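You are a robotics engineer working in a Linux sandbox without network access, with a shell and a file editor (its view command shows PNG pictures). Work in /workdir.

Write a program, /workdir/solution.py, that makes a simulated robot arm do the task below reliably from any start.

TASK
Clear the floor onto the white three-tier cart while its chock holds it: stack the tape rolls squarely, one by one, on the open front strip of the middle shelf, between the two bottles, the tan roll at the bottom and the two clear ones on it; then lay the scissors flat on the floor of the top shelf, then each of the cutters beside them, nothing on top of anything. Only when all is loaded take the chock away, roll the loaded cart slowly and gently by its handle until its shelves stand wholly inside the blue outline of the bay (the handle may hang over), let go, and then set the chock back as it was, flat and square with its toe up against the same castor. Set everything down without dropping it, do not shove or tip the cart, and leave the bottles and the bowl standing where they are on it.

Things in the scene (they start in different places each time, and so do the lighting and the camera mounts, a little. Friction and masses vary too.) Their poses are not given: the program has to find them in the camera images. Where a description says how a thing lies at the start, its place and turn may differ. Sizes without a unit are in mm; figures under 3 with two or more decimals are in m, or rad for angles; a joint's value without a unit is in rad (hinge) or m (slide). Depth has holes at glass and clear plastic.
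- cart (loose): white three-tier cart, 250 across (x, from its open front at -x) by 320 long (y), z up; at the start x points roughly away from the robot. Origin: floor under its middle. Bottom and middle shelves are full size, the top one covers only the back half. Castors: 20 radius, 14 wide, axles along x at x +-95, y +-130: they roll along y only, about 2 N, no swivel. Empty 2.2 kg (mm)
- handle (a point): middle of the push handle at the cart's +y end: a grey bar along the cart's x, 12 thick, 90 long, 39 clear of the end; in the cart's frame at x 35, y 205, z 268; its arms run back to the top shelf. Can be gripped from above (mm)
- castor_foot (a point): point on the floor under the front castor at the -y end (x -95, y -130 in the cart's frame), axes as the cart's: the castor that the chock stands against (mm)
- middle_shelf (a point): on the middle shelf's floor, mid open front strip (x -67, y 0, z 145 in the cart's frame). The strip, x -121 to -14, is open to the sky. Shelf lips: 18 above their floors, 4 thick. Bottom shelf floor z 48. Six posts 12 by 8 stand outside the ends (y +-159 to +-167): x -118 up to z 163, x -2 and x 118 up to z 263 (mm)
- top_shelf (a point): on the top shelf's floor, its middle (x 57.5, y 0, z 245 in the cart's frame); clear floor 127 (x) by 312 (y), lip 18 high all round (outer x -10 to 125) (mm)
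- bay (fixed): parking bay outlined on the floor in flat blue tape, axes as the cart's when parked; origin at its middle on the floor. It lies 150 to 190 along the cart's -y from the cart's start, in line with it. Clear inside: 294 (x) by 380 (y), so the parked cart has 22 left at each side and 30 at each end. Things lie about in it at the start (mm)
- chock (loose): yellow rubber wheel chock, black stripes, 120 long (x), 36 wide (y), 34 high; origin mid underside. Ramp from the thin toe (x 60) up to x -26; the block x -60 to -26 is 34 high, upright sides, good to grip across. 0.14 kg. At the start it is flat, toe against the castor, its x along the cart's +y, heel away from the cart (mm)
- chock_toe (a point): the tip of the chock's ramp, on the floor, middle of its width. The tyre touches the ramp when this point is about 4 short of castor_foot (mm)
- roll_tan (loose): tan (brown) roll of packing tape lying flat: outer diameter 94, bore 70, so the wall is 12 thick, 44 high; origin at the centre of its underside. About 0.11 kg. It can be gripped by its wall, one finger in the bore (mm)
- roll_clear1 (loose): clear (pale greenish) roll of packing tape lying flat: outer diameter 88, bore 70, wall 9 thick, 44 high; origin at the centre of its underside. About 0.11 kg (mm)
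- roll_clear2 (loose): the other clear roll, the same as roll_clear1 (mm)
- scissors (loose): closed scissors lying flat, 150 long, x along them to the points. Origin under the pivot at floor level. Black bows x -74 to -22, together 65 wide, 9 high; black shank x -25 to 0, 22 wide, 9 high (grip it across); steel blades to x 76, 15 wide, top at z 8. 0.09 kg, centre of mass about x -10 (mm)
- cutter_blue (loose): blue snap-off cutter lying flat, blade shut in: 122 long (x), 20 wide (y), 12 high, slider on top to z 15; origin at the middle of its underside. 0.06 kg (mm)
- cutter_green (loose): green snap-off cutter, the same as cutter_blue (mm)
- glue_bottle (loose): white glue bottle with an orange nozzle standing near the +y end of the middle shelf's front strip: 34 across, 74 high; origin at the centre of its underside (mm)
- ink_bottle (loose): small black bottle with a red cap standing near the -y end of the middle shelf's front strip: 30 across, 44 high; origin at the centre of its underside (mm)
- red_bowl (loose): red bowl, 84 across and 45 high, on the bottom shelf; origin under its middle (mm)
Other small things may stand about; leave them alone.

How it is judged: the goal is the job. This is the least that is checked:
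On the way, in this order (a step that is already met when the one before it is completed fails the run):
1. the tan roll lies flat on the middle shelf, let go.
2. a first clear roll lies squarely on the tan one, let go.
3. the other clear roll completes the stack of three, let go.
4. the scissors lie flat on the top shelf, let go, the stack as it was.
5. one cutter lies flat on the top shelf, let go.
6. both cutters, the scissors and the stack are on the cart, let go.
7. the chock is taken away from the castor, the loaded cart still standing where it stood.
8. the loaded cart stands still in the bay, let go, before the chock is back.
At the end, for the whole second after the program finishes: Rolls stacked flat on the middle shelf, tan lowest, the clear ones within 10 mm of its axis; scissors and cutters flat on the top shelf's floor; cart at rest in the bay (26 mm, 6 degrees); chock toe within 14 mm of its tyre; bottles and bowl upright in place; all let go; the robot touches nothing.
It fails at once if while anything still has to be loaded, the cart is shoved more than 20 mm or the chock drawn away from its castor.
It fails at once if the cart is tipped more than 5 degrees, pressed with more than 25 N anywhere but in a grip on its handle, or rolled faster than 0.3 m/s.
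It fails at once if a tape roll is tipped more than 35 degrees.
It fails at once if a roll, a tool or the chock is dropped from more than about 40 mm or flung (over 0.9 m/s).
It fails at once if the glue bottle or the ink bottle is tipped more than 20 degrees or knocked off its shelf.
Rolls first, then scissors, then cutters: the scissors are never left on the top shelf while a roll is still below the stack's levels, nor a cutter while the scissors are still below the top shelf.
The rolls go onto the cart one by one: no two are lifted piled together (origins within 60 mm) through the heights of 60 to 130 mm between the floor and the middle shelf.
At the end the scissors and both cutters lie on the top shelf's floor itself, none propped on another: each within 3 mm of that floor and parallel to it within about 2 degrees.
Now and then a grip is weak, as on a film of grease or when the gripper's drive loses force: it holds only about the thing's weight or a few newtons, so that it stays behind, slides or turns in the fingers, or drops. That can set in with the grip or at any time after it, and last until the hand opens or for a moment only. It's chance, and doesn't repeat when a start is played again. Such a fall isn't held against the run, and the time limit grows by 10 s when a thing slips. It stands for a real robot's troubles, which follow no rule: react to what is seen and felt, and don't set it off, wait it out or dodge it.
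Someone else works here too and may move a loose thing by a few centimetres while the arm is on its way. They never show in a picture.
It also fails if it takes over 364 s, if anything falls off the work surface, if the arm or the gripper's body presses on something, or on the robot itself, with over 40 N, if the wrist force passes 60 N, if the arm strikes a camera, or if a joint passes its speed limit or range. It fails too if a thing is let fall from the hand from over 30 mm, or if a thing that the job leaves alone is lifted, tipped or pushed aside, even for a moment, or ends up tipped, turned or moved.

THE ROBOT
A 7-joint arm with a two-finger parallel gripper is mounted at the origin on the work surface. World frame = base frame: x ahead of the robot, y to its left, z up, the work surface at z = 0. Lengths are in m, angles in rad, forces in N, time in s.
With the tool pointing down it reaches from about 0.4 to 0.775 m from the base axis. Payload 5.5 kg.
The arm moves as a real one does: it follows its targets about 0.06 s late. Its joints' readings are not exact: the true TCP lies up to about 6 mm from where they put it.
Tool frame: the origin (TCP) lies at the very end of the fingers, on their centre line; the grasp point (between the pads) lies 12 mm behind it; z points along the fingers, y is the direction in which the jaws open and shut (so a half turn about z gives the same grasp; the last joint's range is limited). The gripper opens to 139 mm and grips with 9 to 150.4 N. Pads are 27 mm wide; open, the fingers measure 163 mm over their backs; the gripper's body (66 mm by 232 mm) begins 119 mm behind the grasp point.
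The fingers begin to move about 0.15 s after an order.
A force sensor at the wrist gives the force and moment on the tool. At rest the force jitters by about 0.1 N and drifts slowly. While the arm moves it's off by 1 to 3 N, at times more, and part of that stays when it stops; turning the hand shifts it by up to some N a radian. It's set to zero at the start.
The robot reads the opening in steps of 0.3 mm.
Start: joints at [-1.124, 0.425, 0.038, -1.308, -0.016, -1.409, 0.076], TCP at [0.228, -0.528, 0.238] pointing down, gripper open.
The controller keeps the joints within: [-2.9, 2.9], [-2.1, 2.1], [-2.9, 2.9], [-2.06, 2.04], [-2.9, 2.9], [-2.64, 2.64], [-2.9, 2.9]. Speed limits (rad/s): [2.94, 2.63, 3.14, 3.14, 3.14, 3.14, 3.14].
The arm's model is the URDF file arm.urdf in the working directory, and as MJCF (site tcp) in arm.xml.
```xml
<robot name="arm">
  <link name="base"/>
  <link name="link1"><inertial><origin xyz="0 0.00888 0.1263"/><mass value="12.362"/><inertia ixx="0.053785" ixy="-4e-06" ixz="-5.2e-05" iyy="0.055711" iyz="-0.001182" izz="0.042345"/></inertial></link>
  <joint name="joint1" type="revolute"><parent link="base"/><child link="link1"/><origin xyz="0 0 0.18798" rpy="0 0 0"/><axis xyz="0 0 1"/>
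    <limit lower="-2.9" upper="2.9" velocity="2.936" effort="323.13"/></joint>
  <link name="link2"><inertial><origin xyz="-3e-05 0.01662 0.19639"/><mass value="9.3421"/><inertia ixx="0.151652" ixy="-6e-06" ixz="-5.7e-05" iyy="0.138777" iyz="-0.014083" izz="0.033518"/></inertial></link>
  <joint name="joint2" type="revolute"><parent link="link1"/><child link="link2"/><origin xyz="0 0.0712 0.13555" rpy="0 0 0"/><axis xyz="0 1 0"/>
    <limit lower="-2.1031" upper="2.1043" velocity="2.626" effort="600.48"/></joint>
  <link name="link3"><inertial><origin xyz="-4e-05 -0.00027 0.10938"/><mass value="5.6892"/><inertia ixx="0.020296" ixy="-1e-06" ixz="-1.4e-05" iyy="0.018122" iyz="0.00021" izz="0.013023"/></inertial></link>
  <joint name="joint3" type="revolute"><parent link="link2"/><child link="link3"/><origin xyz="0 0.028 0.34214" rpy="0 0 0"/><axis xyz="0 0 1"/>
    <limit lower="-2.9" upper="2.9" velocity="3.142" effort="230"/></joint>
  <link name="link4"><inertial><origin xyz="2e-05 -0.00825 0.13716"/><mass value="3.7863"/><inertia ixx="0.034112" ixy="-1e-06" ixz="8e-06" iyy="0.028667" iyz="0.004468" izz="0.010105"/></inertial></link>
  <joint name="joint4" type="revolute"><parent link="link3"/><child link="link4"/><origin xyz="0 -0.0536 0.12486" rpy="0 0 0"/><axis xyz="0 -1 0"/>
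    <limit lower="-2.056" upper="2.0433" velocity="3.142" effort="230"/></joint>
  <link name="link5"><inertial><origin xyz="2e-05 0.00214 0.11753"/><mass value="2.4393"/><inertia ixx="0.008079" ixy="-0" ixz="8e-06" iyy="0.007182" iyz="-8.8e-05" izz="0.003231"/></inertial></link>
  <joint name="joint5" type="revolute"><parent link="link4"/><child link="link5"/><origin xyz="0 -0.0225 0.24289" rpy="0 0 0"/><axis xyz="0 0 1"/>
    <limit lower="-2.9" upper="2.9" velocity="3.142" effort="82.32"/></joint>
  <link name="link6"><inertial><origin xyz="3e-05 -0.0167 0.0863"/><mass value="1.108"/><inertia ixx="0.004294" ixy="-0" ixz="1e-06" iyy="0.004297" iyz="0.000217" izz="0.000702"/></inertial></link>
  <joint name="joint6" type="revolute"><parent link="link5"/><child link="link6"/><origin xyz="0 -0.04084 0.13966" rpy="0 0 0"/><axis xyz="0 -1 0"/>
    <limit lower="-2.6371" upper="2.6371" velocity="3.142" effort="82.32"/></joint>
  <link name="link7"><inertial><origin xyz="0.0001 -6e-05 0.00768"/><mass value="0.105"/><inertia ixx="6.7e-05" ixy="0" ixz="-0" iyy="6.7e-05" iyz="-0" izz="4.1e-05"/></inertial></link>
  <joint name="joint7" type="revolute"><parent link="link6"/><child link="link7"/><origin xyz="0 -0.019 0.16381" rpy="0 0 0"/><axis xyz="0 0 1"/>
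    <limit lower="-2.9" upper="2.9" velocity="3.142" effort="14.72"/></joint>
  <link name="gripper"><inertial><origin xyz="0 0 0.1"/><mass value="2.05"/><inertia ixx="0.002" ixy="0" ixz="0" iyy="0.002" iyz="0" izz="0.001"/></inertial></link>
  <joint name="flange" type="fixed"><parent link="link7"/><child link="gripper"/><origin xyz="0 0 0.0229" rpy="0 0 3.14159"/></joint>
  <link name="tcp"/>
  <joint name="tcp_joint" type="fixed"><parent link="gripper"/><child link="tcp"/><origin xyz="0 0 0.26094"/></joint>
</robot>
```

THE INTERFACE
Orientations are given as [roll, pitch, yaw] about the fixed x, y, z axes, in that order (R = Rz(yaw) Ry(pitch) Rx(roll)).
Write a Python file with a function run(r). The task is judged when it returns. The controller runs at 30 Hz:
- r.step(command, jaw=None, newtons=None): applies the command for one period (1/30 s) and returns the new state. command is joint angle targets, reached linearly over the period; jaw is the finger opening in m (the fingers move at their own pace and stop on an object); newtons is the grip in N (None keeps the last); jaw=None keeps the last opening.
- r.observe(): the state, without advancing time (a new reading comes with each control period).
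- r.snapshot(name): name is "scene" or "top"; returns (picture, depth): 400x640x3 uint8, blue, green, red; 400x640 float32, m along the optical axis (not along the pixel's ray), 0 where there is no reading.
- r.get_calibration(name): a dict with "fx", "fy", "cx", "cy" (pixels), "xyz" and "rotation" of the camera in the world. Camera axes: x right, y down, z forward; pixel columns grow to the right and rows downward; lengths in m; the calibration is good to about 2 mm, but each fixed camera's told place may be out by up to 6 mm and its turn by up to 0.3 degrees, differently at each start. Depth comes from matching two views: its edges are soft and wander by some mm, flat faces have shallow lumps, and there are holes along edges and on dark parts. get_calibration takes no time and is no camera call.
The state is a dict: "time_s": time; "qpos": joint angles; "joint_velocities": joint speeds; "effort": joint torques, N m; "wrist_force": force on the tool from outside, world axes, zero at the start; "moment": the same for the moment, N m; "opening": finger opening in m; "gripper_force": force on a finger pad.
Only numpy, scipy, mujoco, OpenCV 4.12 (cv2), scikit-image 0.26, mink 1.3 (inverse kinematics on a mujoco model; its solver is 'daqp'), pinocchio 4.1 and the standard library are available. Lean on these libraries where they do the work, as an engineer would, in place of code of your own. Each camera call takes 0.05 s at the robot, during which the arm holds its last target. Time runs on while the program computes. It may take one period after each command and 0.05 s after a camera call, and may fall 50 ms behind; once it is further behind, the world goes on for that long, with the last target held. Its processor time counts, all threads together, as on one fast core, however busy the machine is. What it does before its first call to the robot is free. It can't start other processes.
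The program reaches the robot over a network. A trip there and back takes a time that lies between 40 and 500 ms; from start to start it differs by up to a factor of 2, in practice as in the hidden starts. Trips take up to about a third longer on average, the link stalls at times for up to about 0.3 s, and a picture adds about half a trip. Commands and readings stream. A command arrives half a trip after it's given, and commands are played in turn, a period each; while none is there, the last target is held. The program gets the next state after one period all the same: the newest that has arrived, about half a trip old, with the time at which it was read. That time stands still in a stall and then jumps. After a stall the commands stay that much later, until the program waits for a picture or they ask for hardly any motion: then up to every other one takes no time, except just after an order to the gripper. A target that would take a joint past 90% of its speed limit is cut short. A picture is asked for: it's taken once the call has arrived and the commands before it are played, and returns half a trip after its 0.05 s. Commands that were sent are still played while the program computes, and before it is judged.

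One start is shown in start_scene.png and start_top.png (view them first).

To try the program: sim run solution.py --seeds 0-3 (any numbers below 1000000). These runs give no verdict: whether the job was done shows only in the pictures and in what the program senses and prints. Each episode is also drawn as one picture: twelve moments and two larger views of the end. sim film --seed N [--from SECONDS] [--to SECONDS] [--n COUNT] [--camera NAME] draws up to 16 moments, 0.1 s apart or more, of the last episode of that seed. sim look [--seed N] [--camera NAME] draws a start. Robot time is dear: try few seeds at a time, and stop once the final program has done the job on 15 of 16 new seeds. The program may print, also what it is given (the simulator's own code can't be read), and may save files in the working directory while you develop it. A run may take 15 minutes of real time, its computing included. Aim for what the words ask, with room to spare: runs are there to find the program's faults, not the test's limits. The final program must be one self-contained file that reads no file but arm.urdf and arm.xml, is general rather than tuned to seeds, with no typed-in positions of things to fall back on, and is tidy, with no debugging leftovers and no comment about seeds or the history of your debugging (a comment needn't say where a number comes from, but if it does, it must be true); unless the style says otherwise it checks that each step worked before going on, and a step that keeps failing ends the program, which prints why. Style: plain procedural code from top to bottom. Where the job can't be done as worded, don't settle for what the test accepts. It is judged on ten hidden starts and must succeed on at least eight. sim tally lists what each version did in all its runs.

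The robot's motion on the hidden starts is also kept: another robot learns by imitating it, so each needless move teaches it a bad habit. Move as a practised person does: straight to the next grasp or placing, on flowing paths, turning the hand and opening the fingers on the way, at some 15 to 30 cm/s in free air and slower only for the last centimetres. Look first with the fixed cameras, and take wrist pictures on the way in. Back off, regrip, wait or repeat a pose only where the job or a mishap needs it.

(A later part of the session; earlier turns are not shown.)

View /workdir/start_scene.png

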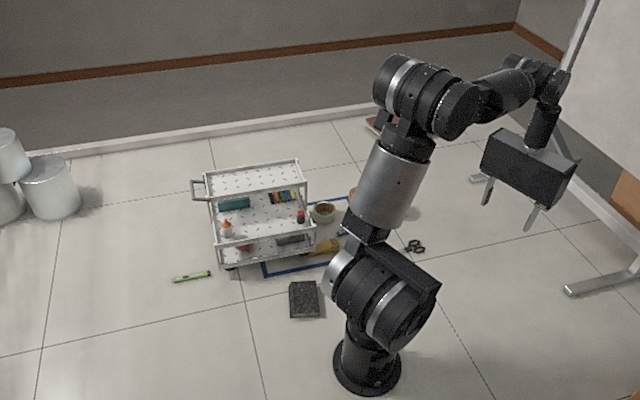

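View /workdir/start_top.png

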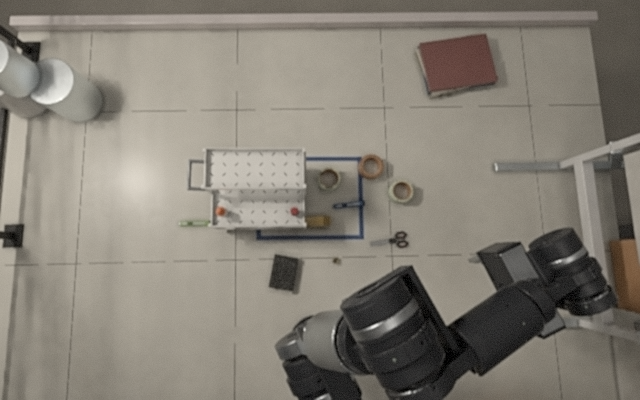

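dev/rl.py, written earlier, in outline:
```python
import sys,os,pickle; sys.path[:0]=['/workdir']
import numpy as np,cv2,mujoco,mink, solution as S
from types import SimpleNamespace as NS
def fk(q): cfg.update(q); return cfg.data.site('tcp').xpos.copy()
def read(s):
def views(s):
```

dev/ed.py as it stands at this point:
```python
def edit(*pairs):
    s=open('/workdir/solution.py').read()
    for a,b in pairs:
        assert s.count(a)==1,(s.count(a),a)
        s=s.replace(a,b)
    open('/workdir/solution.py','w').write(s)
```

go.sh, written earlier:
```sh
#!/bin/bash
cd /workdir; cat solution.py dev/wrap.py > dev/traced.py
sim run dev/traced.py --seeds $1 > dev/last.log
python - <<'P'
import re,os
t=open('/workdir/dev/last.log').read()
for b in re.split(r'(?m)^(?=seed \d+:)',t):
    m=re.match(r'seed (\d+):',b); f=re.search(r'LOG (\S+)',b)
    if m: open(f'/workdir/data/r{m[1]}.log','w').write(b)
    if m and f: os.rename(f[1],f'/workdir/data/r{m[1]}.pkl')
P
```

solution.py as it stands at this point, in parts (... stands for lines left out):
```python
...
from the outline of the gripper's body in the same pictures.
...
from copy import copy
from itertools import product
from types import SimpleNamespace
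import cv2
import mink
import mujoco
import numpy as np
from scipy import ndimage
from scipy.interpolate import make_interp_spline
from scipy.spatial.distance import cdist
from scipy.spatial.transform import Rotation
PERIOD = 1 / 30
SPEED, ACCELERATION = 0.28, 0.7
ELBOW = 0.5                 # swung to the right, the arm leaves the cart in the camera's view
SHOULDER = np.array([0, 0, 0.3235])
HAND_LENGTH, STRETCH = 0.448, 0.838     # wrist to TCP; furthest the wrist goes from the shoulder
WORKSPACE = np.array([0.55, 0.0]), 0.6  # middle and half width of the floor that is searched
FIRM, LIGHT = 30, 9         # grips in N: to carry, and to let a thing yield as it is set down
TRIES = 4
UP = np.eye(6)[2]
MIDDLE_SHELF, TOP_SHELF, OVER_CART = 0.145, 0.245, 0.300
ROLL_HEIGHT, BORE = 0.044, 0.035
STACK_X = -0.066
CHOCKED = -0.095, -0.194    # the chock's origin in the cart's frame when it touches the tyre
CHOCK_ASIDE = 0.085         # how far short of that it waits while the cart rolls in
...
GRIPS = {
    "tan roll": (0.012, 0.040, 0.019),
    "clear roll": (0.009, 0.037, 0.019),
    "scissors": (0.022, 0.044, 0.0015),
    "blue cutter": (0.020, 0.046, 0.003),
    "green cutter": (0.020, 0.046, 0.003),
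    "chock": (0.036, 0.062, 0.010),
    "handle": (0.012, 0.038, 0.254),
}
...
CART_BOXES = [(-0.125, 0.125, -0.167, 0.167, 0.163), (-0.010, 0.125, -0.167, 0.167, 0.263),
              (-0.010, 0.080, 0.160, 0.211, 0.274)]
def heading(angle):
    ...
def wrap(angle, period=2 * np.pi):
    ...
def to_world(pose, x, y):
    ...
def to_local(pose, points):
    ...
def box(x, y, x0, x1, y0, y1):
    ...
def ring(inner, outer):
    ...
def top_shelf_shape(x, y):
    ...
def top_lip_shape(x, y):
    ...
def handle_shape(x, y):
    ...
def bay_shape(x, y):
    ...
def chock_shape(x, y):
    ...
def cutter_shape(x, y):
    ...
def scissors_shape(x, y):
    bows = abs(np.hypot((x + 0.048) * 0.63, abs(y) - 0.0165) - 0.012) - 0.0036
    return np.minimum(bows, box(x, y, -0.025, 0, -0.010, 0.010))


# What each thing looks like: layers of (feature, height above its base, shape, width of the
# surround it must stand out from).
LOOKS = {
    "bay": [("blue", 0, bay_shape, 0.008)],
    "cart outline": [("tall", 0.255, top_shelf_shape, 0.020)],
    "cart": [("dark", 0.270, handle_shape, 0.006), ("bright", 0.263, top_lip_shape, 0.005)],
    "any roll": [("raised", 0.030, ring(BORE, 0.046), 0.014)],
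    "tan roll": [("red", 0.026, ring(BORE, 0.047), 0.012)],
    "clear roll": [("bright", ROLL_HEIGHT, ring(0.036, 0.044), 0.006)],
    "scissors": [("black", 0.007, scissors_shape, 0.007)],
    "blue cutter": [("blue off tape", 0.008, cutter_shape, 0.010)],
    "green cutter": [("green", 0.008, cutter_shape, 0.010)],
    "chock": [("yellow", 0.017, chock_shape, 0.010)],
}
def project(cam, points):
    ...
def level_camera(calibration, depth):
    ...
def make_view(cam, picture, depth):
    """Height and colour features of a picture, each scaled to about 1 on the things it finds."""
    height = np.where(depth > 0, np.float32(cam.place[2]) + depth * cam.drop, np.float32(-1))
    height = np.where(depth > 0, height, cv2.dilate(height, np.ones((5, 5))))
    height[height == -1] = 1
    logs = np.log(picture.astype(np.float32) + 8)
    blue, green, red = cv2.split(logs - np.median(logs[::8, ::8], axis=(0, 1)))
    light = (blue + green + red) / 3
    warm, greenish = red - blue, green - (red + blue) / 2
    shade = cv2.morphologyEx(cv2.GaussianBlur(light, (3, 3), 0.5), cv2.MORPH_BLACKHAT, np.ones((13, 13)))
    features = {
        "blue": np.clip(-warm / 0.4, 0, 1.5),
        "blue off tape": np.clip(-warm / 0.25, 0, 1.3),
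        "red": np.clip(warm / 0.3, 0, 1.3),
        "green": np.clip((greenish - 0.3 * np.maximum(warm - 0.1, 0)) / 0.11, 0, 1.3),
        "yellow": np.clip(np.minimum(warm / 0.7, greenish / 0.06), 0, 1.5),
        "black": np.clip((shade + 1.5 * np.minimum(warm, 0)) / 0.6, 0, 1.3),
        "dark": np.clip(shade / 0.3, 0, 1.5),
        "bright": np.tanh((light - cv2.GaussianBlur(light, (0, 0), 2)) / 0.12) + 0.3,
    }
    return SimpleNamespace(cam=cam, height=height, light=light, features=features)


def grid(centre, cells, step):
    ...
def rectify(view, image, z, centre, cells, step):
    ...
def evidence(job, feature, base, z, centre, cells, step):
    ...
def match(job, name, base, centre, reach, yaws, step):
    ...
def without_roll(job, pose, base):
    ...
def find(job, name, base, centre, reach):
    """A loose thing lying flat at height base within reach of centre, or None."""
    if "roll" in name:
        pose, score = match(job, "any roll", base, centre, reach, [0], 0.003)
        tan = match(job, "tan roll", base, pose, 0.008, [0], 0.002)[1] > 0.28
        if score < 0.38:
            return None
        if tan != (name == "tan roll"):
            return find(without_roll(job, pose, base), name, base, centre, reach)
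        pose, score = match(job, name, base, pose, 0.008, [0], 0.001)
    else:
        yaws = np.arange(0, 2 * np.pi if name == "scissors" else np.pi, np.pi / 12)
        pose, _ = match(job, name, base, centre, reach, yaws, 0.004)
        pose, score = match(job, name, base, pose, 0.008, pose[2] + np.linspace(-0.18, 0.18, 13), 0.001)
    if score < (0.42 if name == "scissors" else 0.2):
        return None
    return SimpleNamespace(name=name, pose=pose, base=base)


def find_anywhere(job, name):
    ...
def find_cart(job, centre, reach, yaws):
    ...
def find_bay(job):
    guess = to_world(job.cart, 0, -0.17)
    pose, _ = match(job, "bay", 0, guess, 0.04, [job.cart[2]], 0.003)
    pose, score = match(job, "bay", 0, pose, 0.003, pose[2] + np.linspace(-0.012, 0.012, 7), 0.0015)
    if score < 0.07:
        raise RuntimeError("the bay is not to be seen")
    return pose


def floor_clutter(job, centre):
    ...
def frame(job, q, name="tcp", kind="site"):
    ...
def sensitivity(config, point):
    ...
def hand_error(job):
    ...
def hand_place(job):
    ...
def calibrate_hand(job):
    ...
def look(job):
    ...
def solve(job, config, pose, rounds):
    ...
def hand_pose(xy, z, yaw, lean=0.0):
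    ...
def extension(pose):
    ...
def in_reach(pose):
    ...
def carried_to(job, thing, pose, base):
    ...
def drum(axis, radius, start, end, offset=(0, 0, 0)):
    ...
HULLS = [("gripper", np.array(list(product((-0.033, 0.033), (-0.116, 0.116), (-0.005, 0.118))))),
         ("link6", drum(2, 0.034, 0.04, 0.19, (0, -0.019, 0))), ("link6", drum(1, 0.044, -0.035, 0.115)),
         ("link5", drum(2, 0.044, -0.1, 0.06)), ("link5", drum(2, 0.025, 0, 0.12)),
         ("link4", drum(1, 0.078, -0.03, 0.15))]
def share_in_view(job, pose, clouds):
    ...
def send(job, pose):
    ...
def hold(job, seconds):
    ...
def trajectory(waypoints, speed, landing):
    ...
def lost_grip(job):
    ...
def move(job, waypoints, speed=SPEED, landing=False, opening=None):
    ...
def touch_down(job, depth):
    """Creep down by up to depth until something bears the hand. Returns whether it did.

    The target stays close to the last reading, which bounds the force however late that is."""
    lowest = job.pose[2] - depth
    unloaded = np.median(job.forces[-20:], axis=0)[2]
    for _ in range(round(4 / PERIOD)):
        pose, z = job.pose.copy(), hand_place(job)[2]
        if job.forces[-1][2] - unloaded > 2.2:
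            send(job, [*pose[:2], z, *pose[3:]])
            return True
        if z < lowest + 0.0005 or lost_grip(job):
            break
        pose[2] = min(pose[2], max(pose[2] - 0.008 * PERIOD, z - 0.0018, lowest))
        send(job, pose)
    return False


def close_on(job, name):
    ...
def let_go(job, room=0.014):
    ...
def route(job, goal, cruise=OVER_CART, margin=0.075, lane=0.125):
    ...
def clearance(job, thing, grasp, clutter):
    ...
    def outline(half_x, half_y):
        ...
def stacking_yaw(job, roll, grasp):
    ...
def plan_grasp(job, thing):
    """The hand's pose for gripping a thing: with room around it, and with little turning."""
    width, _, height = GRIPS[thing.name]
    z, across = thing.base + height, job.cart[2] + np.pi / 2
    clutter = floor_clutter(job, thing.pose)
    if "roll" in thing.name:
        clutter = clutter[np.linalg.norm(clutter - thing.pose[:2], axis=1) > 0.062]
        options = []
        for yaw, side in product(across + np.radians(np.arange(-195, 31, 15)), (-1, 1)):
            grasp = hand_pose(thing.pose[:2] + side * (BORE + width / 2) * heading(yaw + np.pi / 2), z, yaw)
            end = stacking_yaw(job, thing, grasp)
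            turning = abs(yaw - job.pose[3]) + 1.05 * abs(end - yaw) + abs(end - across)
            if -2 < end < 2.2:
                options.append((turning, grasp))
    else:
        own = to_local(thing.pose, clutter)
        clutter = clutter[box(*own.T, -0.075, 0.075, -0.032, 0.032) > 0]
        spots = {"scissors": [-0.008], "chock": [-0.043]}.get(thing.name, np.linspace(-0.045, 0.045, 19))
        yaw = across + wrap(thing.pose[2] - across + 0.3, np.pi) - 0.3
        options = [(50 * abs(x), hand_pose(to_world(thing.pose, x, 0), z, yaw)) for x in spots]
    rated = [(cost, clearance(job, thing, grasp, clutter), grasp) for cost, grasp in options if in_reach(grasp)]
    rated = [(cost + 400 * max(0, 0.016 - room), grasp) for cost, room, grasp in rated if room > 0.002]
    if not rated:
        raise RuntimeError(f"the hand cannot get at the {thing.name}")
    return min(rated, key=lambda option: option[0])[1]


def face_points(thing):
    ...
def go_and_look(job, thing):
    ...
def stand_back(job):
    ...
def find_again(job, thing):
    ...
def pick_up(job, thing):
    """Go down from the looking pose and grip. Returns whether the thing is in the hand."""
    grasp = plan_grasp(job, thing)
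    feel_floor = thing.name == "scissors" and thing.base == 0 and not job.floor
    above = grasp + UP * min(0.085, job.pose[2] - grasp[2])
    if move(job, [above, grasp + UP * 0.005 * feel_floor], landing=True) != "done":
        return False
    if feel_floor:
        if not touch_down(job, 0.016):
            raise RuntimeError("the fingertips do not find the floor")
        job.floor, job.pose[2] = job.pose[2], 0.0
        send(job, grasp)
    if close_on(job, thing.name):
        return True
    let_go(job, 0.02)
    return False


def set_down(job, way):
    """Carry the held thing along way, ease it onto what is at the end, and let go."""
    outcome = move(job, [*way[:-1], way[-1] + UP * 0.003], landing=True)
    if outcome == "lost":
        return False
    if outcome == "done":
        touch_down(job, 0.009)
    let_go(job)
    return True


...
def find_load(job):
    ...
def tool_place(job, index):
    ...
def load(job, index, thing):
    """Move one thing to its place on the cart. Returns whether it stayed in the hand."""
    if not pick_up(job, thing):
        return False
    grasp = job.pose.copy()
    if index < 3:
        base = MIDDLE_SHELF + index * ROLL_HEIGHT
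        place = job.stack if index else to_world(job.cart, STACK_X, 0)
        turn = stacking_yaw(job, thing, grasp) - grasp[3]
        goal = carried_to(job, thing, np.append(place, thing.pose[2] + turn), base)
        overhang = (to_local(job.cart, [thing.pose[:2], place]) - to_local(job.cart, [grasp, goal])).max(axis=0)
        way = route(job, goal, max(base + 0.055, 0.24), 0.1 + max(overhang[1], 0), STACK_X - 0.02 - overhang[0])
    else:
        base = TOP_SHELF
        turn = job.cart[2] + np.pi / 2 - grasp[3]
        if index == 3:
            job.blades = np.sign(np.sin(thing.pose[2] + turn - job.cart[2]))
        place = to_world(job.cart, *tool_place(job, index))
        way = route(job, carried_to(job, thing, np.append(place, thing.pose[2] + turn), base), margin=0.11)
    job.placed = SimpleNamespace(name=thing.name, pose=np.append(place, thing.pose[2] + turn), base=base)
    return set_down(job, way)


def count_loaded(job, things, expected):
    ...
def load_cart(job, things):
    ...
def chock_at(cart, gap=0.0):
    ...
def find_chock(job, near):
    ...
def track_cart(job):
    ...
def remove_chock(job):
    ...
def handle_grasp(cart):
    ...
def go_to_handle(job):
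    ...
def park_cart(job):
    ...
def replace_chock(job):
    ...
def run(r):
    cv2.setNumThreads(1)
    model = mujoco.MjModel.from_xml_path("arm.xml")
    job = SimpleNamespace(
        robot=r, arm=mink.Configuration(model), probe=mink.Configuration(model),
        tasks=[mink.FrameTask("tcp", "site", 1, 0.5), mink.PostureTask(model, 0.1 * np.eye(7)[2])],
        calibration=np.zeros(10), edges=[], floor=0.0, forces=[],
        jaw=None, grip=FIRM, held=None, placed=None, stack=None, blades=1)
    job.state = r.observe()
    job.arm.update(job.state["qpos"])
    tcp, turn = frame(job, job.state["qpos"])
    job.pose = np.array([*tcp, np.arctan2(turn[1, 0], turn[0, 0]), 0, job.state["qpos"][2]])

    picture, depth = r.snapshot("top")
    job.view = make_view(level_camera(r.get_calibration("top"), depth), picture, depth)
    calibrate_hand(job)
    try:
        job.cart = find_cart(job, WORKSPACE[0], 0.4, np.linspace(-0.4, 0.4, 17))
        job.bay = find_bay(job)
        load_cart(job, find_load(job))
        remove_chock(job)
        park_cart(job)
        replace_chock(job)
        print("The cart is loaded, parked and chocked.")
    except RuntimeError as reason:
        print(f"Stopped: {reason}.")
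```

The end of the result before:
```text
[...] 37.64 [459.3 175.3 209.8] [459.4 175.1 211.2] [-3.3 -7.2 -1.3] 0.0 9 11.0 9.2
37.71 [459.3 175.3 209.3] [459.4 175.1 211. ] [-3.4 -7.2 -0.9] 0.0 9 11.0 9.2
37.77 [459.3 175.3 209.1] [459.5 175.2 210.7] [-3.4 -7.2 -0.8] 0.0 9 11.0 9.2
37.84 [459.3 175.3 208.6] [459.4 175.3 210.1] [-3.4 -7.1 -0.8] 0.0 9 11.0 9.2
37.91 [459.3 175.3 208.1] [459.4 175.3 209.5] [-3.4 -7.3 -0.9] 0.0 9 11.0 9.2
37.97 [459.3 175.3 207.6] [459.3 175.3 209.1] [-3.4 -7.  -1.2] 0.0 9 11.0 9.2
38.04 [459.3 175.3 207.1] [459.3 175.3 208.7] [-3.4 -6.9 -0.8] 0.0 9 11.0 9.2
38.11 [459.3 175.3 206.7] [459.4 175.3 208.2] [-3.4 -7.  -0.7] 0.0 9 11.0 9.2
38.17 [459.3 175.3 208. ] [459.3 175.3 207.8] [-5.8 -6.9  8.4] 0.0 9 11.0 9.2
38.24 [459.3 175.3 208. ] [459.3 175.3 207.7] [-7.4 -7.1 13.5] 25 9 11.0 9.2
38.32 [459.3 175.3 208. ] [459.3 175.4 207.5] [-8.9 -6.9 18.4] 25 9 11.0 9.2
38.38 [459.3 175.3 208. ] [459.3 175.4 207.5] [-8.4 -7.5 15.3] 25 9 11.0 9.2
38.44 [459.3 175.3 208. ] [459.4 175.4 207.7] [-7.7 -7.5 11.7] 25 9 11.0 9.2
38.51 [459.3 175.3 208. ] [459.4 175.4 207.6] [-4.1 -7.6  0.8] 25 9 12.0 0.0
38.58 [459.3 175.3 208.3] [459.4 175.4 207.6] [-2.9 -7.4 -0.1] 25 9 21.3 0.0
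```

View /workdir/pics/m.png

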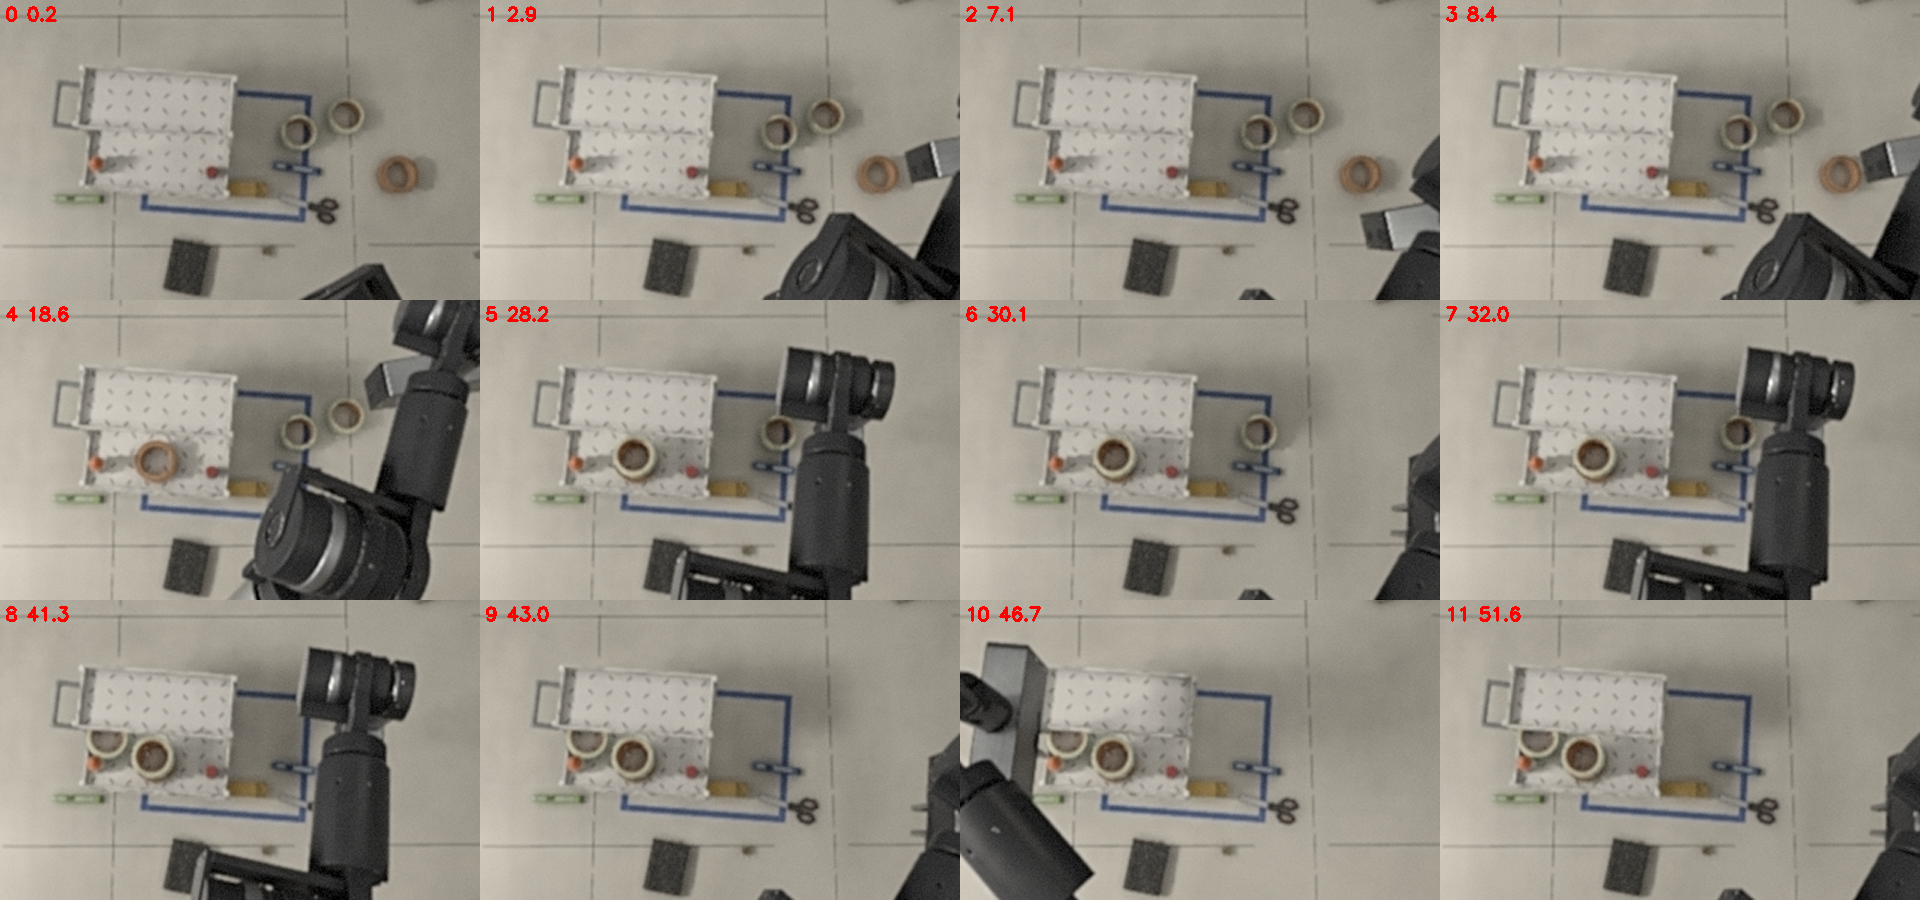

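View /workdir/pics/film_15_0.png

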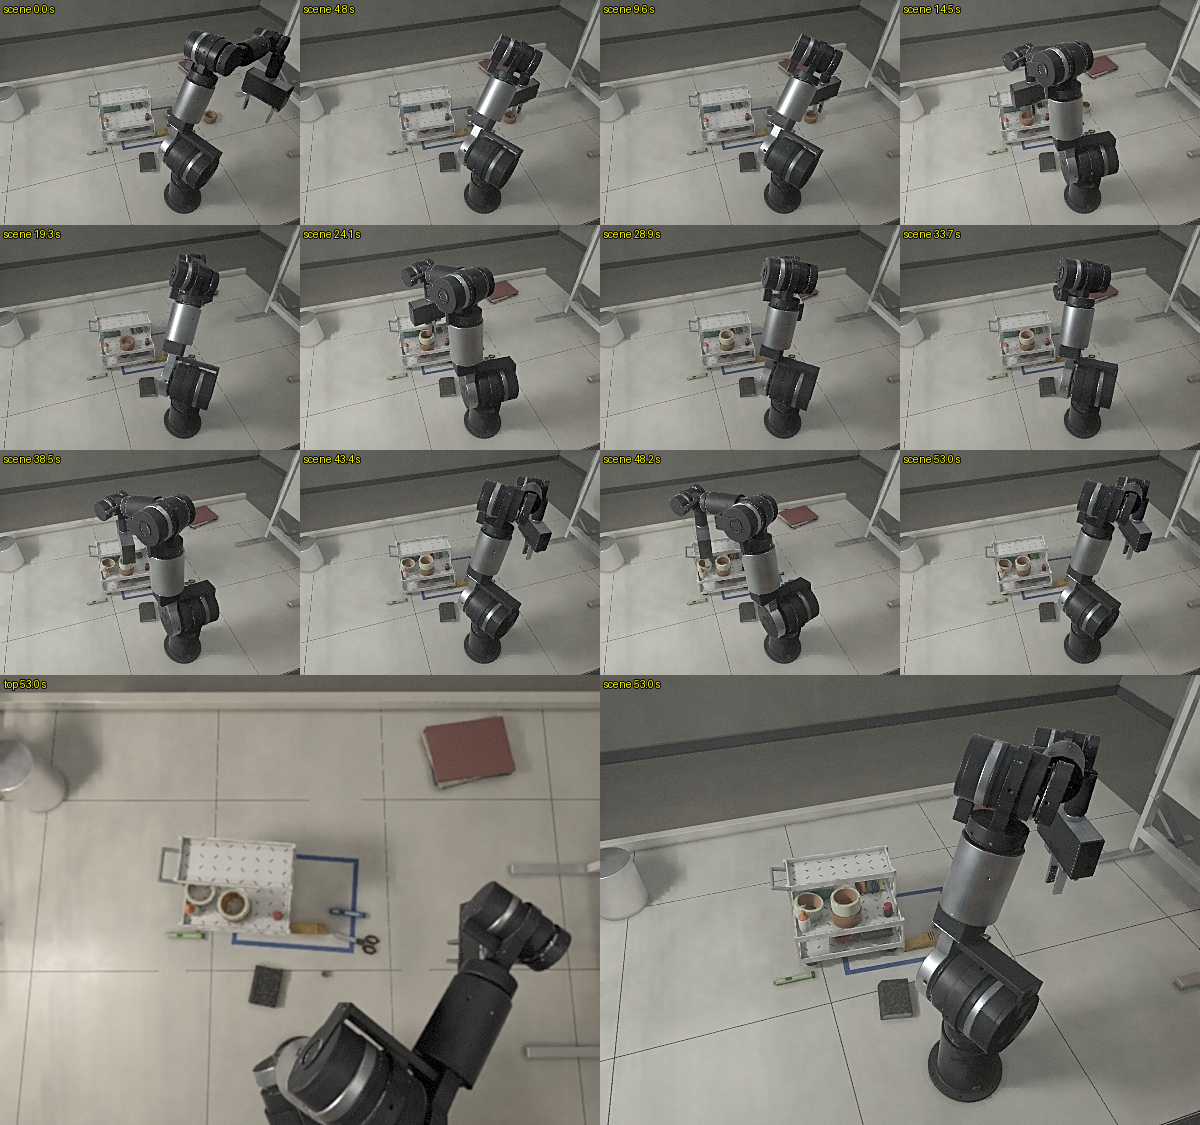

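```bash
cd /workdir/dev; cp ../data/r0.pkl ../data/r0a.pkl; cat > v7.py <<'E'
from rl import *
V=views('0a'); j=job0(V); rows=[]
st=S.to_world(j.cart,-.062,0)
for k,c,base in((0,S.to_world(j.cart,-.025,-.5845),0),(0,S.to_world(j.cart,.1118,-.4428),0),(4,st,.145),(5,st,.189),(9,st,.189)):
    v=V[k]; R=lambda im:S.rectify(v,im,base+.044,c,150,.0005); cm=lambda a:cv2.applyColorMap(np.clip(a*255,0,255).astype(np.uint8),cv2.COLORMAP_TURBO)
    L=np.log(v.pic.astype('f')+8); L-=np.median(L[::8,::8],axis=(0,1))
    o=[R(v.pic),cm((R(v.height)-base+.05)/.12),cm(R(L[...,2]-L[...,0])/1+.1),cm(R(L[...,1]-L[...,0]/2-L[...,2]/2)/.2+.5),cm(R(v.features['bright'])/2+.35)]
    for im in o:
        for r in(70,88):
            for a in np.arange(0,6.28,.2): cv2.circle(im,(int(150.5+r*np.cos(a)),int(150.5+r*np.sin(a))),1,(255,255,255),-1)
    rows.append(np.hstack(o)); m=S.ring(.036,.044)(*np.moveaxis(S.grid((0,0),150,.0005),2,0))<0; print(np.percentile(R(v.height)[m]-base,[10,50,90])*1e3)
cv2.imwrite('../pics/m.png',np.vstack(rows))
E
python v7.py
```

View /workdir/pics/m.png

```text
[18.7 31.4 38.5]
[23.3 32.3 37.2]
[22.6 34.1 40.1]
[-6.6 24.3 33.7]
[14.7 27.8 34.2]
```

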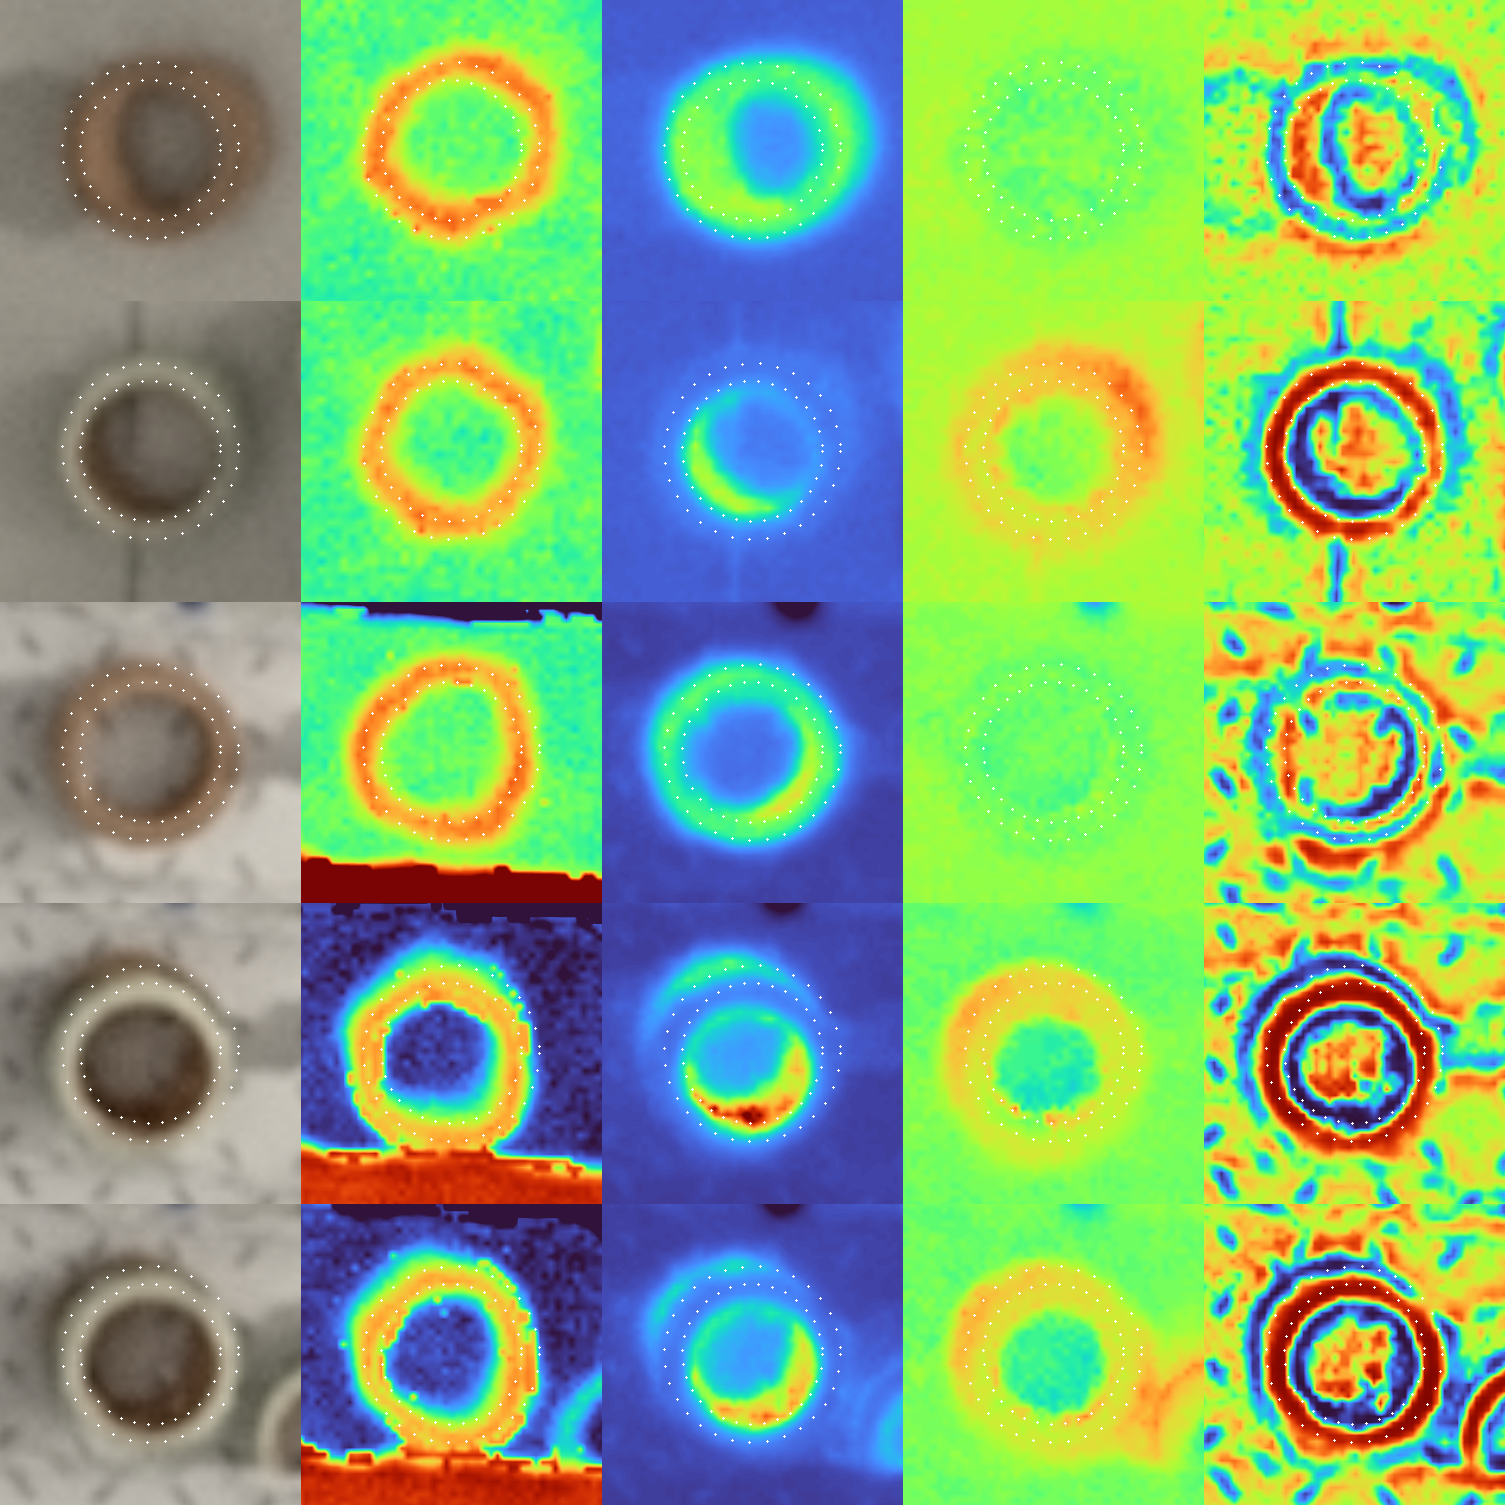

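```bash
cd /workdir/dev; python - <<'E'
from ed import edit
edit(('("red", 0.026, ring(BORE, 0.047), 0.012)','("red", ROLL_HEIGHT / 2, ring(0.028, 0.050), 0.008)'),
('"red": np.clip(warm / 0.3, 0, 1.3),','"red": np.clip(warm / 0.25, 0, 1),\n        "greenish": greenish,'),
('''        tan = match(job, "tan roll", base, pose, 0.008, [0], 0.002)[1] > 0.28
        if score < 0.38:
            return None
        if tan != (name == "tan roll"):
            return find(without_roll(job, pose, base), name, base, centre, reach)
''','''        if score < 0.38:
            return None
        rim = np.array([[*pose[:2] + 0.041 * heading(angle), base + 0.035] for angle in np.arange(0, 6.28, 0.1)])
        height, tint = (ndimage.map_coordinates(image, project(job.view.cam, rim).T[::-1], order=1)
                        for image in (job.view.height, job.view.features["greenish"]))
        if (np.median(tint) > 0.008) != (name == "clear roll") or not 0.012 < np.median(height) - base < 0.052:
            return find(without_roll(job, pose, base), name, base, centre, reach)
'''),
("            send(job, [*pose[:2], z, *pose[3:]])\n","            send(job, [*pose[:2], z + 0.0004, *pose[3:]])\n"),
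("pose[2] - 0.008 * PERIOD, z - 0.0018","pose[2] - 0.008 * PERIOD, z - 0.0011"),
("way[-1] + UP * 0.003]","way[-1] + UP * 0.0025]"),
("job.floor, job.pose[2] = job.pose[2], 0.0","job.floor = job.pose[2] - 0.0003"),
("        job.bay = find_bay(job)\n","        job.bay = find_bay(job)\n        job.cart[2] = job.bay[2]\n"),
("0.04, [job.cart[2]], 0.003)","0.04, job.cart[2] + np.linspace(-0.02, 0.02, 5), 0.003)"),
("np.linspace(-0.012, 0.012, 7), 0.0015","np.linspace(-0.009, 0.009, 7), 0.0015"),
("+ abs(end - across)\n","+ abs(end - across) + 0.2 * abs(np.sin(yaw - across))\n"),
('''STACK_X - 0.02 - overhang[0])
''','''STACK_X - 0.02 - overhang[0])
        if move(job, [*way[:-2], way[-2] - 0.006 * inward, goal + 0.03 * UP - 0.006 * inward]) == "lost":
            return False
        look(job)
        way = [goal + 0.02 * UP, goal]
'''),
("        overhang = (","        inward = np.append(heading(job.cart[2]), np.zeros(4))\n        overhang = ("))
E
time ./go.sh 0-1; cat last.log
```

```text
seed 0: ran (102.11 s, 1.42 s of it while the program computed)
  peaks (forces smoothed over 0.04 s; joint_speed as a share of its limit): {'wrist_N': 34.12, 'joint_speed': 0.38}
  printed:
    LOG /workdir/data/run_341281548.pkl
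      0.0 calibrate_hand 34 [ 5.4 -0.5 -0. ]
      0.0 find_cart [564. 168. -89.] 
      0.0 find clear roll 0 [ 106.  -444.2] 4
      0.0 find clear roll 0 [ 106.  -444.2] 4
      0.0 find clear roll 0 [  55.1 -328.8] 4
      0.0 find clear roll 0 [  55.1 -328.8] 4
      0.0 find blue cutter 0 [ -31.8 -333.4] 85
      0.0 find green cutter 0 [-146.7  201.4] 93
      0.0 find tan roll 0 [ -31.6 -586.1] 4
      0.0 find scissors 0 [-124.5 -367.5] 79
      2.3 calibrate_hand 58 [ 5.8  0.1 -0. ]
      2.3 go_and_look tan roll [-36.5 -17.5]
      2.3 find tan roll 0 [ -31.9 -582.1] 4
      4.6 close_on tan roll True 12.0 33 yaw -64 at [ -67.4 -602.6] err [ 0.1 -0.2  0.1]
      8.0 calibrate_hand 92 [ 6.8 -1.3 -0. ]
     10.0 touch_down True 164.5 err [ 0.1 -0.1 -0.5]
     13.2 calibrate_hand 94 [ 5.9 -1.4 -0. ]
     13.2 go_and_look clear roll [-42.8 -41.9]
     13.2 find tan roll 0.145 [-61.1   1.4] 4
     13.2 find clear roll 0 [ 106.  -444.2] 4
     15.6 close_on clear roll True 10.3 29 yaw 86 at [  66.5 -444.2] err [ 0.1 -0.   0.1]
     18.6 calibrate_hand 148 [ 6.8 -0.3 -0. ]
     20.6 touch_down True 208.7 err [ 0.  -0.1 -0.4]
     23.4 calibrate_hand 148 [ 6.1 -0.6 -0. ]
     23.4 go_and_look clear roll [-45.1 -71.8]
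     23.4 find clear roll 0.189 [-60.1   1.5] 4
     23.4 find clear roll 0 [  53.  -326.9] 4
     26.0 close_on clear roll True 10.3 34 yaw 86 at [  13.5 -326.9] err [0.1 0.  0.1]
     28.8 calibrate_hand 205 [ 6.8 -0.3 -0. ]
     31.1 touch_down True 252.7 err [-0.1 -0.  -0.5]
     34.1 calibrate_hand 207 [ 6.  -0.4 -0. ]
     34.1 go_and_look scissors [ -7.8 -82.5]
     34.1 find clear roll 0.233 [-59.2   3.5] 4
     34.1 find scissors 0 [-123.5 -366.4] 78
     38.3 touch_down True -1.1 err [-0.  -0.  -0.4]
     38.4 close_on scissors False 43.9 15 yaw 73 at [-125.2 -374.3] err [-0.  -0.  -1.6]
     40.6 calibrate_hand 214 [ 5.7 -0.4  1.4]
     40.6 find clear roll 0.233 [-59.2   3.5] 4
     40.6 find scissors 0.245 None None
    The scissors is not in its place.
     40.6 find scissors 0 [-124.5 -366.5] 79
     42.1 calibrate_hand 216 [ 6.  -0.5  1.4]
     42.1 go_and_look scissors [ -7.8 -82.5]
     42.1 find scissors 0 [-123.5 -366.4] 78
     44.6 close_on scissors True 21.6 30 yaw 73 at [-125.2 -374.3] err [-0.1 -0.  -0.1]
     48.5 touch_down True 248.2 err [ 0.1  0.  -0.6]
     51.0 calibrate_hand 217 [ 6.1 -0.6  1.4]
     51.0 go_and_look blue cutter [ -5.7 -74.8]
     51.0 find clear roll 0.233 [-59.2   3.5] 4
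     51.0 find scissors 0.245 [ 61.6 -58.7] 89
     51.0 find blue cutter 0 [ -32.  -330.4] 86
     53.7 close_on blue cutter True 19.9 30 yaw 82 at [ -32.  -330.4] err [ 0.1 -0.   0.1]
     58.3 touch_down True 247.8 err [ 0.1  0.  -0.5]
     61.1 calibrate_hand 264 [ 7.5 -0.1  1.4]
     61.1 go_and_look green cutter [ 0.9 15.1]
     61.1 find clear roll 0.233 [-60.2   3.4] 4
     61.1 find scissors 0.245 [ 59.6 -58.8] 91
     61.1 find blue cutter 0.245 [85.8 58.1] 91
     61.1 find green cutter 0 [-145.6  200.5] 93
     63.5 close_on green cutter True 19.6 30 yaw 88 at [-146.3  215.5] err [0.1 0.  0.1]
     68.1 touch_down True 248.0 err [ 0.1  0.1 -0.4]
     71.0 calibrate_hand 273 [ 6.2 -0.4  1.4]
     71.0 go_and_look chock [ -11.3 -147.6]
     71.0 find clear roll 0.233 [-59.2   3.5] 4
     71.0 find scissors 0.245 [ 61.6 -58.7] 89
     71.0 find blue cutter 0.245 [86.8 58.2] 91
     71.0 find green cutter 0.245 [32.6 61.2] 91
     71.0 find chock 0 [ -96.  -207.1] 86
     73.6 close_on chock True 36.7 29 yaw 82 at [ -98.8 -250. ] err [ 0.1 -0.1  0.1]
     76.7 touch_down True 10.4 err [ 0.2  0.2 -0.5]
     80.8 calibrate_hand 313 [ 7.1 -0.6  1.4]
     80.8 find_cart [568. 166. -38.] [  6.1 151.7]
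     80.8 find chock 0 [-116.6 -421.5] 92
     80.8 find chock 0 [-116.6 -421.5] 92
     83.1 close_on handle True 11.7 30 yaw -2 at [ 32. 205.] err [ 0.   0.1 -0. ]
     89.2 calibrate_hand 316 [ 6.1 -0.7  1.4]
     89.2 go_and_look chock [ -0. -43.]
     89.2 find_cart [552.4  16.5 -88. ] [1.9 1.5]
     89.2 find chock 0 [ -91.1 -274.4] 95
     91.7 close_on chock True 36.4 29 yaw 90 at [ -87.3 -317.2] err [ 0.1 -0.1  0.1]
     93.0 move touched [ 436.9 -211.4   10.1 1482.8    0.   352.7]
     94.7 calibrate_hand 320 [ 6.2 -0.7  1.4]
     94.7 go_and_look chock [ -6.4 -72.7]
     94.7 find_cart [551.4  16.5 -81. ] [0.9 1.4]
     94.7 find chock 0 [ -99.3 -194.6] 102
    The chock is not square against the castor.
     97.4 close_on chock True 38.4 29 yaw 97 at [ -90.7 -236.7] err [-0.  -0.2  0.1]
    100.2 calibrate_hand 322 [ 6.2 -0.7  1.4]
    100.2 go_and_look chock [ -5.9 -72.8]
    100.2 find_cart [ 553.4   18.5 -100. ] [2.7 3.6]
    100.2 find chock 0 None None
    100.2 find chock 0 None None
    100.2 find chock 0.245 None None
    100.2 find chock 0.145 None None
    Stopped: the chock is nowhere to be seen lying flat.
seed 1: ran (106.23 s, 1.68 s of it while the program computed)
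  peaks (forces smoothed over 0.04 s; joint_speed as a share of its limit): {'wrist_N': 37.85, 'joint_speed': 0.39}
  printed:
    LOG /workdir/data/run_323775525.pkl
      0.0 calibrate_hand 33 [-0.4  2.6 -0. ]
      0.0 find_cart [518. 207.  80.] 
      0.0 find clear roll 0 [ -77.5 -649.1] -4
      0.0 find clear roll 0 [ -77.5 -649.1] -4
      0.0 find clear roll 0 [  90.7 -432.8] -4
      0.0 find clear roll 0 [  90.7 -432.8] -4
      0.0 find blue cutter 0 [ -1.7 277.9] 96
      0.0 find green cutter 0 [ -54.8 -366. ] 82
      0.0 find tan roll 0 [ 135.1 -277.6] -4
      0.0 find scissors 0 [-194.7 -426.9] 103
      3.4 calibrate_hand 55 [-0.6  3.9 -0. ]
      3.4 go_and_look tan roll [-28.4 -96.5]
      3.4 find tan roll 0 [ 136.2 -276.7] -4
      5.6 close_on tan roll True 13.4 33 yaw -56 at [ 100.7 -297.2] err [ 0.1 -0.1  0.1]
      8.9 calibrate_hand 97 [-0.9  3.4 -0. ]
     10.6 touch_down True 164.7 err [ 0.2 -0.1 -0.5]
     14.3 calibrate_hand 105 [-0.3  3.4 -0. ]
     14.3 go_and_look clear roll [-39.4  -2.8]
     14.3 find tan roll 0.145 [-63.9   0.9] -4
     14.3 find clear roll 0 [ -77.5 -649.1] -4
     16.4 close_on clear roll True 9.3 28 yaw 94 at [-117.  -649.1] err [ 0.  -0.   0.1]
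     19.8 calibrate_hand 169 [-1.5  3.5 -0. ]
     21.6 touch_down True 208.2 err [ 0.1  0.  -0.6]
     24.6 calibrate_hand 170 [-0.8  4.  -0. ]
     24.6 go_and_look clear roll [-36.1 -47.8]
     24.6 find clear roll 0.189 [-61.9   1.7] -4
     24.6 find clear roll 0 [  89.7 -432.7] -4
     26.8 close_on clear roll True 8.9 28 yaw 94 at [  50.2 -432.7] err [ 0.1 -0.   0.1]
     29.8 calibrate_hand 234 [-1.6  3.3 -0. ]
     31.7 touch_down True 251.6 err [ 0.1 -0.2 -0.5]
     34.8 calibrate_hand 241 [-1.   3.9 -0. ]
     34.8 go_and_look scissors [  6.6 -67.5]
     34.8 find clear roll 0.233 [-62.9   1.8] -4
     34.8 find scissors 0 [-195.7 -426.9] 104
     38.4 touch_down True -1.0 err [ 0.   0.  -0.5]
     38.5 close_on scissors False 43.9 19 yaw 108 at [-193.7 -434.6] err [ 0.   0.1 -1.7]
     40.6 calibrate_hand 264 [-0.9  3.7  1.3]
     40.6 find clear roll 0.233 [-61.9   1.7] -4
     40.6 find scissors 0.245 None None
    The scissors is not in its place.
     40.6 find scissors 0 [-194.7 -426.9] 103
     42.0 calibrate_hand 271 [-1.   3.7  1.3]
     42.0 go_and_look scissors [  6.8 -67.5]
     42.0 find scissors 0 [-195.6 -425.9] 104
     44.4 close_on scissors True 21.6 30 yaw 108 at [-193.6 -433.6] err [ 0.1 -0.   0.1]
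     48.6 touch_down True 246.4 err [ 0.1  0.1 -0.5]
     51.1 calibrate_hand 272 [-1.1  3.7  1.3]
     51.1 go_and_look green cutter [  5.5 -74.8]
     51.1 find clear roll 0.233 [-62.9   1.8] -4
     51.1 find scissors 0.245 [ 54.7 -55.8] 94
     51.1 find green cutter 0 [ -54.5 -362. ] 82
     53.5 close_on green cutter True 19.9 30 yaw 87 at [ -54.5 -362. ] err [ 0.1 -0.1  0.1]
     57.9 touch_down True 247.8 err [ 0.1  0.  -0.5]
     60.3 calibrate_hand 317 [-2.   3.3  1.3]
     60.3 go_and_look blue cutter [-0.1 -0.1]
     60.3 find clear roll 0.233 [-62.8   2.8] -4
     60.3 find scissors 0.245 [ 55.7 -55.9] 93
     60.3 find green cutter 0.245 [81.6 63.2] 93
     60.3 find blue cutter 0 [ -1.1 272.8] 91
     62.6 close_on blue cutter True 19.9 29 yaw 95 at [ -1.1 272.8] err [0.1 0.  0.1]
     66.3 touch_down True 248.6 err [ 0.1  0.  -0.4]
     69.0 calibrate_hand 331 [-1.3  3.4  1.3]
     69.0 go_and_look chock [  10.7 -147.6]
     69.0 find clear roll 0.233 [-61.9   1.7] -4
     69.0 find scissors 0.245 [ 55.7 -55.9] 93
     69.0 find green cutter 0.245 [81.5 62.2] 93
     69.0 find blue cutter 0.245 [30.5 62. ] 91
     69.0 find chock 0 [ -97.5 -200.8] 88
     71.6 close_on chock True 36.7 29 yaw 92 at [ -99.4 -243.8] err [ 0.1 -0.   0.1]
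     74.5 touch_down True 10.2 err [ 0.2  0.2 -0.5]
     78.6 calibrate_hand 374 [-1.9  3.4  1.3]
     78.6 find_cart [517. 207.  95.] [  1.  172.8]
     78.6 find chock 0 [-106.8 -448.5] 91
     78.6 find chock 0 [-106.8 -448.5] 91
     80.5 close_on handle True 11.3 30 yaw 5 at [ 32. 205.] err [ 0.   0.1 -0.1]
     86.8 calibrate_hand 376 [-0.9  3.3  1.3]
     86.8 go_and_look chock [  5.1 -42.7]
     86.8 find_cart [530.5  36.8  76. ] [2.1 2.1]
     86.8 find chock 0 [ -97.6 -276.8] 95
     89.2 close_on chock True 36.0 30 yaw 100 at [ -93.5 -319.6] err [ 0.1 -0.1  0.1]
     90.2 move touched [ 454.2 -212.    10.2 1646.8    0.   486.6]
     91.6 calibrate_hand 380 [-1.   3.3  1.3]
     91.6 go_and_look chock [  5.5 -72.8]
     91.6 find_cart [530.5  36.8  72. ] [2.1 2.1]
     91.6 find chock 0 [ -91.2 -207.6] 93
    The chock is not square against the castor.
     94.0 close_on chock True 36.0 30 yaw 97 at [ -89.1 -250.6] err [0.2 0.  0.1]
     96.7 calibrate_hand 384 [-1.   3.3  1.3]
     96.7 go_and_look chock [  5.2 -72.8]
     96.7 find_cart [530.5  36.8  80. ] [2.1 2.1]
     96.7 find chock 0 [ -95.4 -241.5] 87
    The chock is not square against the castor.
     99.2 close_on chock False 1.7 0 yaw 92 at [ -97.5 -284.4] err [ 0.1 -0.1  0.1]
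    100.6 calibrate_hand 390 [-1.1  3.3  1.3]
    100.6 go_and_look chock [  5.8 -72.7]
    100.6 find_cart [530.5  36.8  76. ] [2.1 2.1]
    100.6 find chock 0 [ -93.3 -235.6] 89
    The chock is not square against the castor.
    103.1 close_on chock False 1.7 0 yaw 93 at [ -94.  -278.6] err [ 0.  -0.1  0.1]
    104.5 calibrate_hand 395 [-1.2  3.4  1.3]
    104.5 go_and_look chock [  5.5 -72.8]
    104.5 find_cart [530.5  36.8  72. ] [2.1 2.1]
    104.5 find chock 0 [ -98.6 -200.1] 116
    The chock is not square against the castor.
    Stopped: the chock could not be set back in 4 tries.
seed 0 drawn, picture: /workdir/pics/film_17_0.png
seed 1 drawn, picture: /workdir/pics/film_17_1.png
2 run

real	2m4.313s
user	0m0.062s
sys	0m0.003s
```

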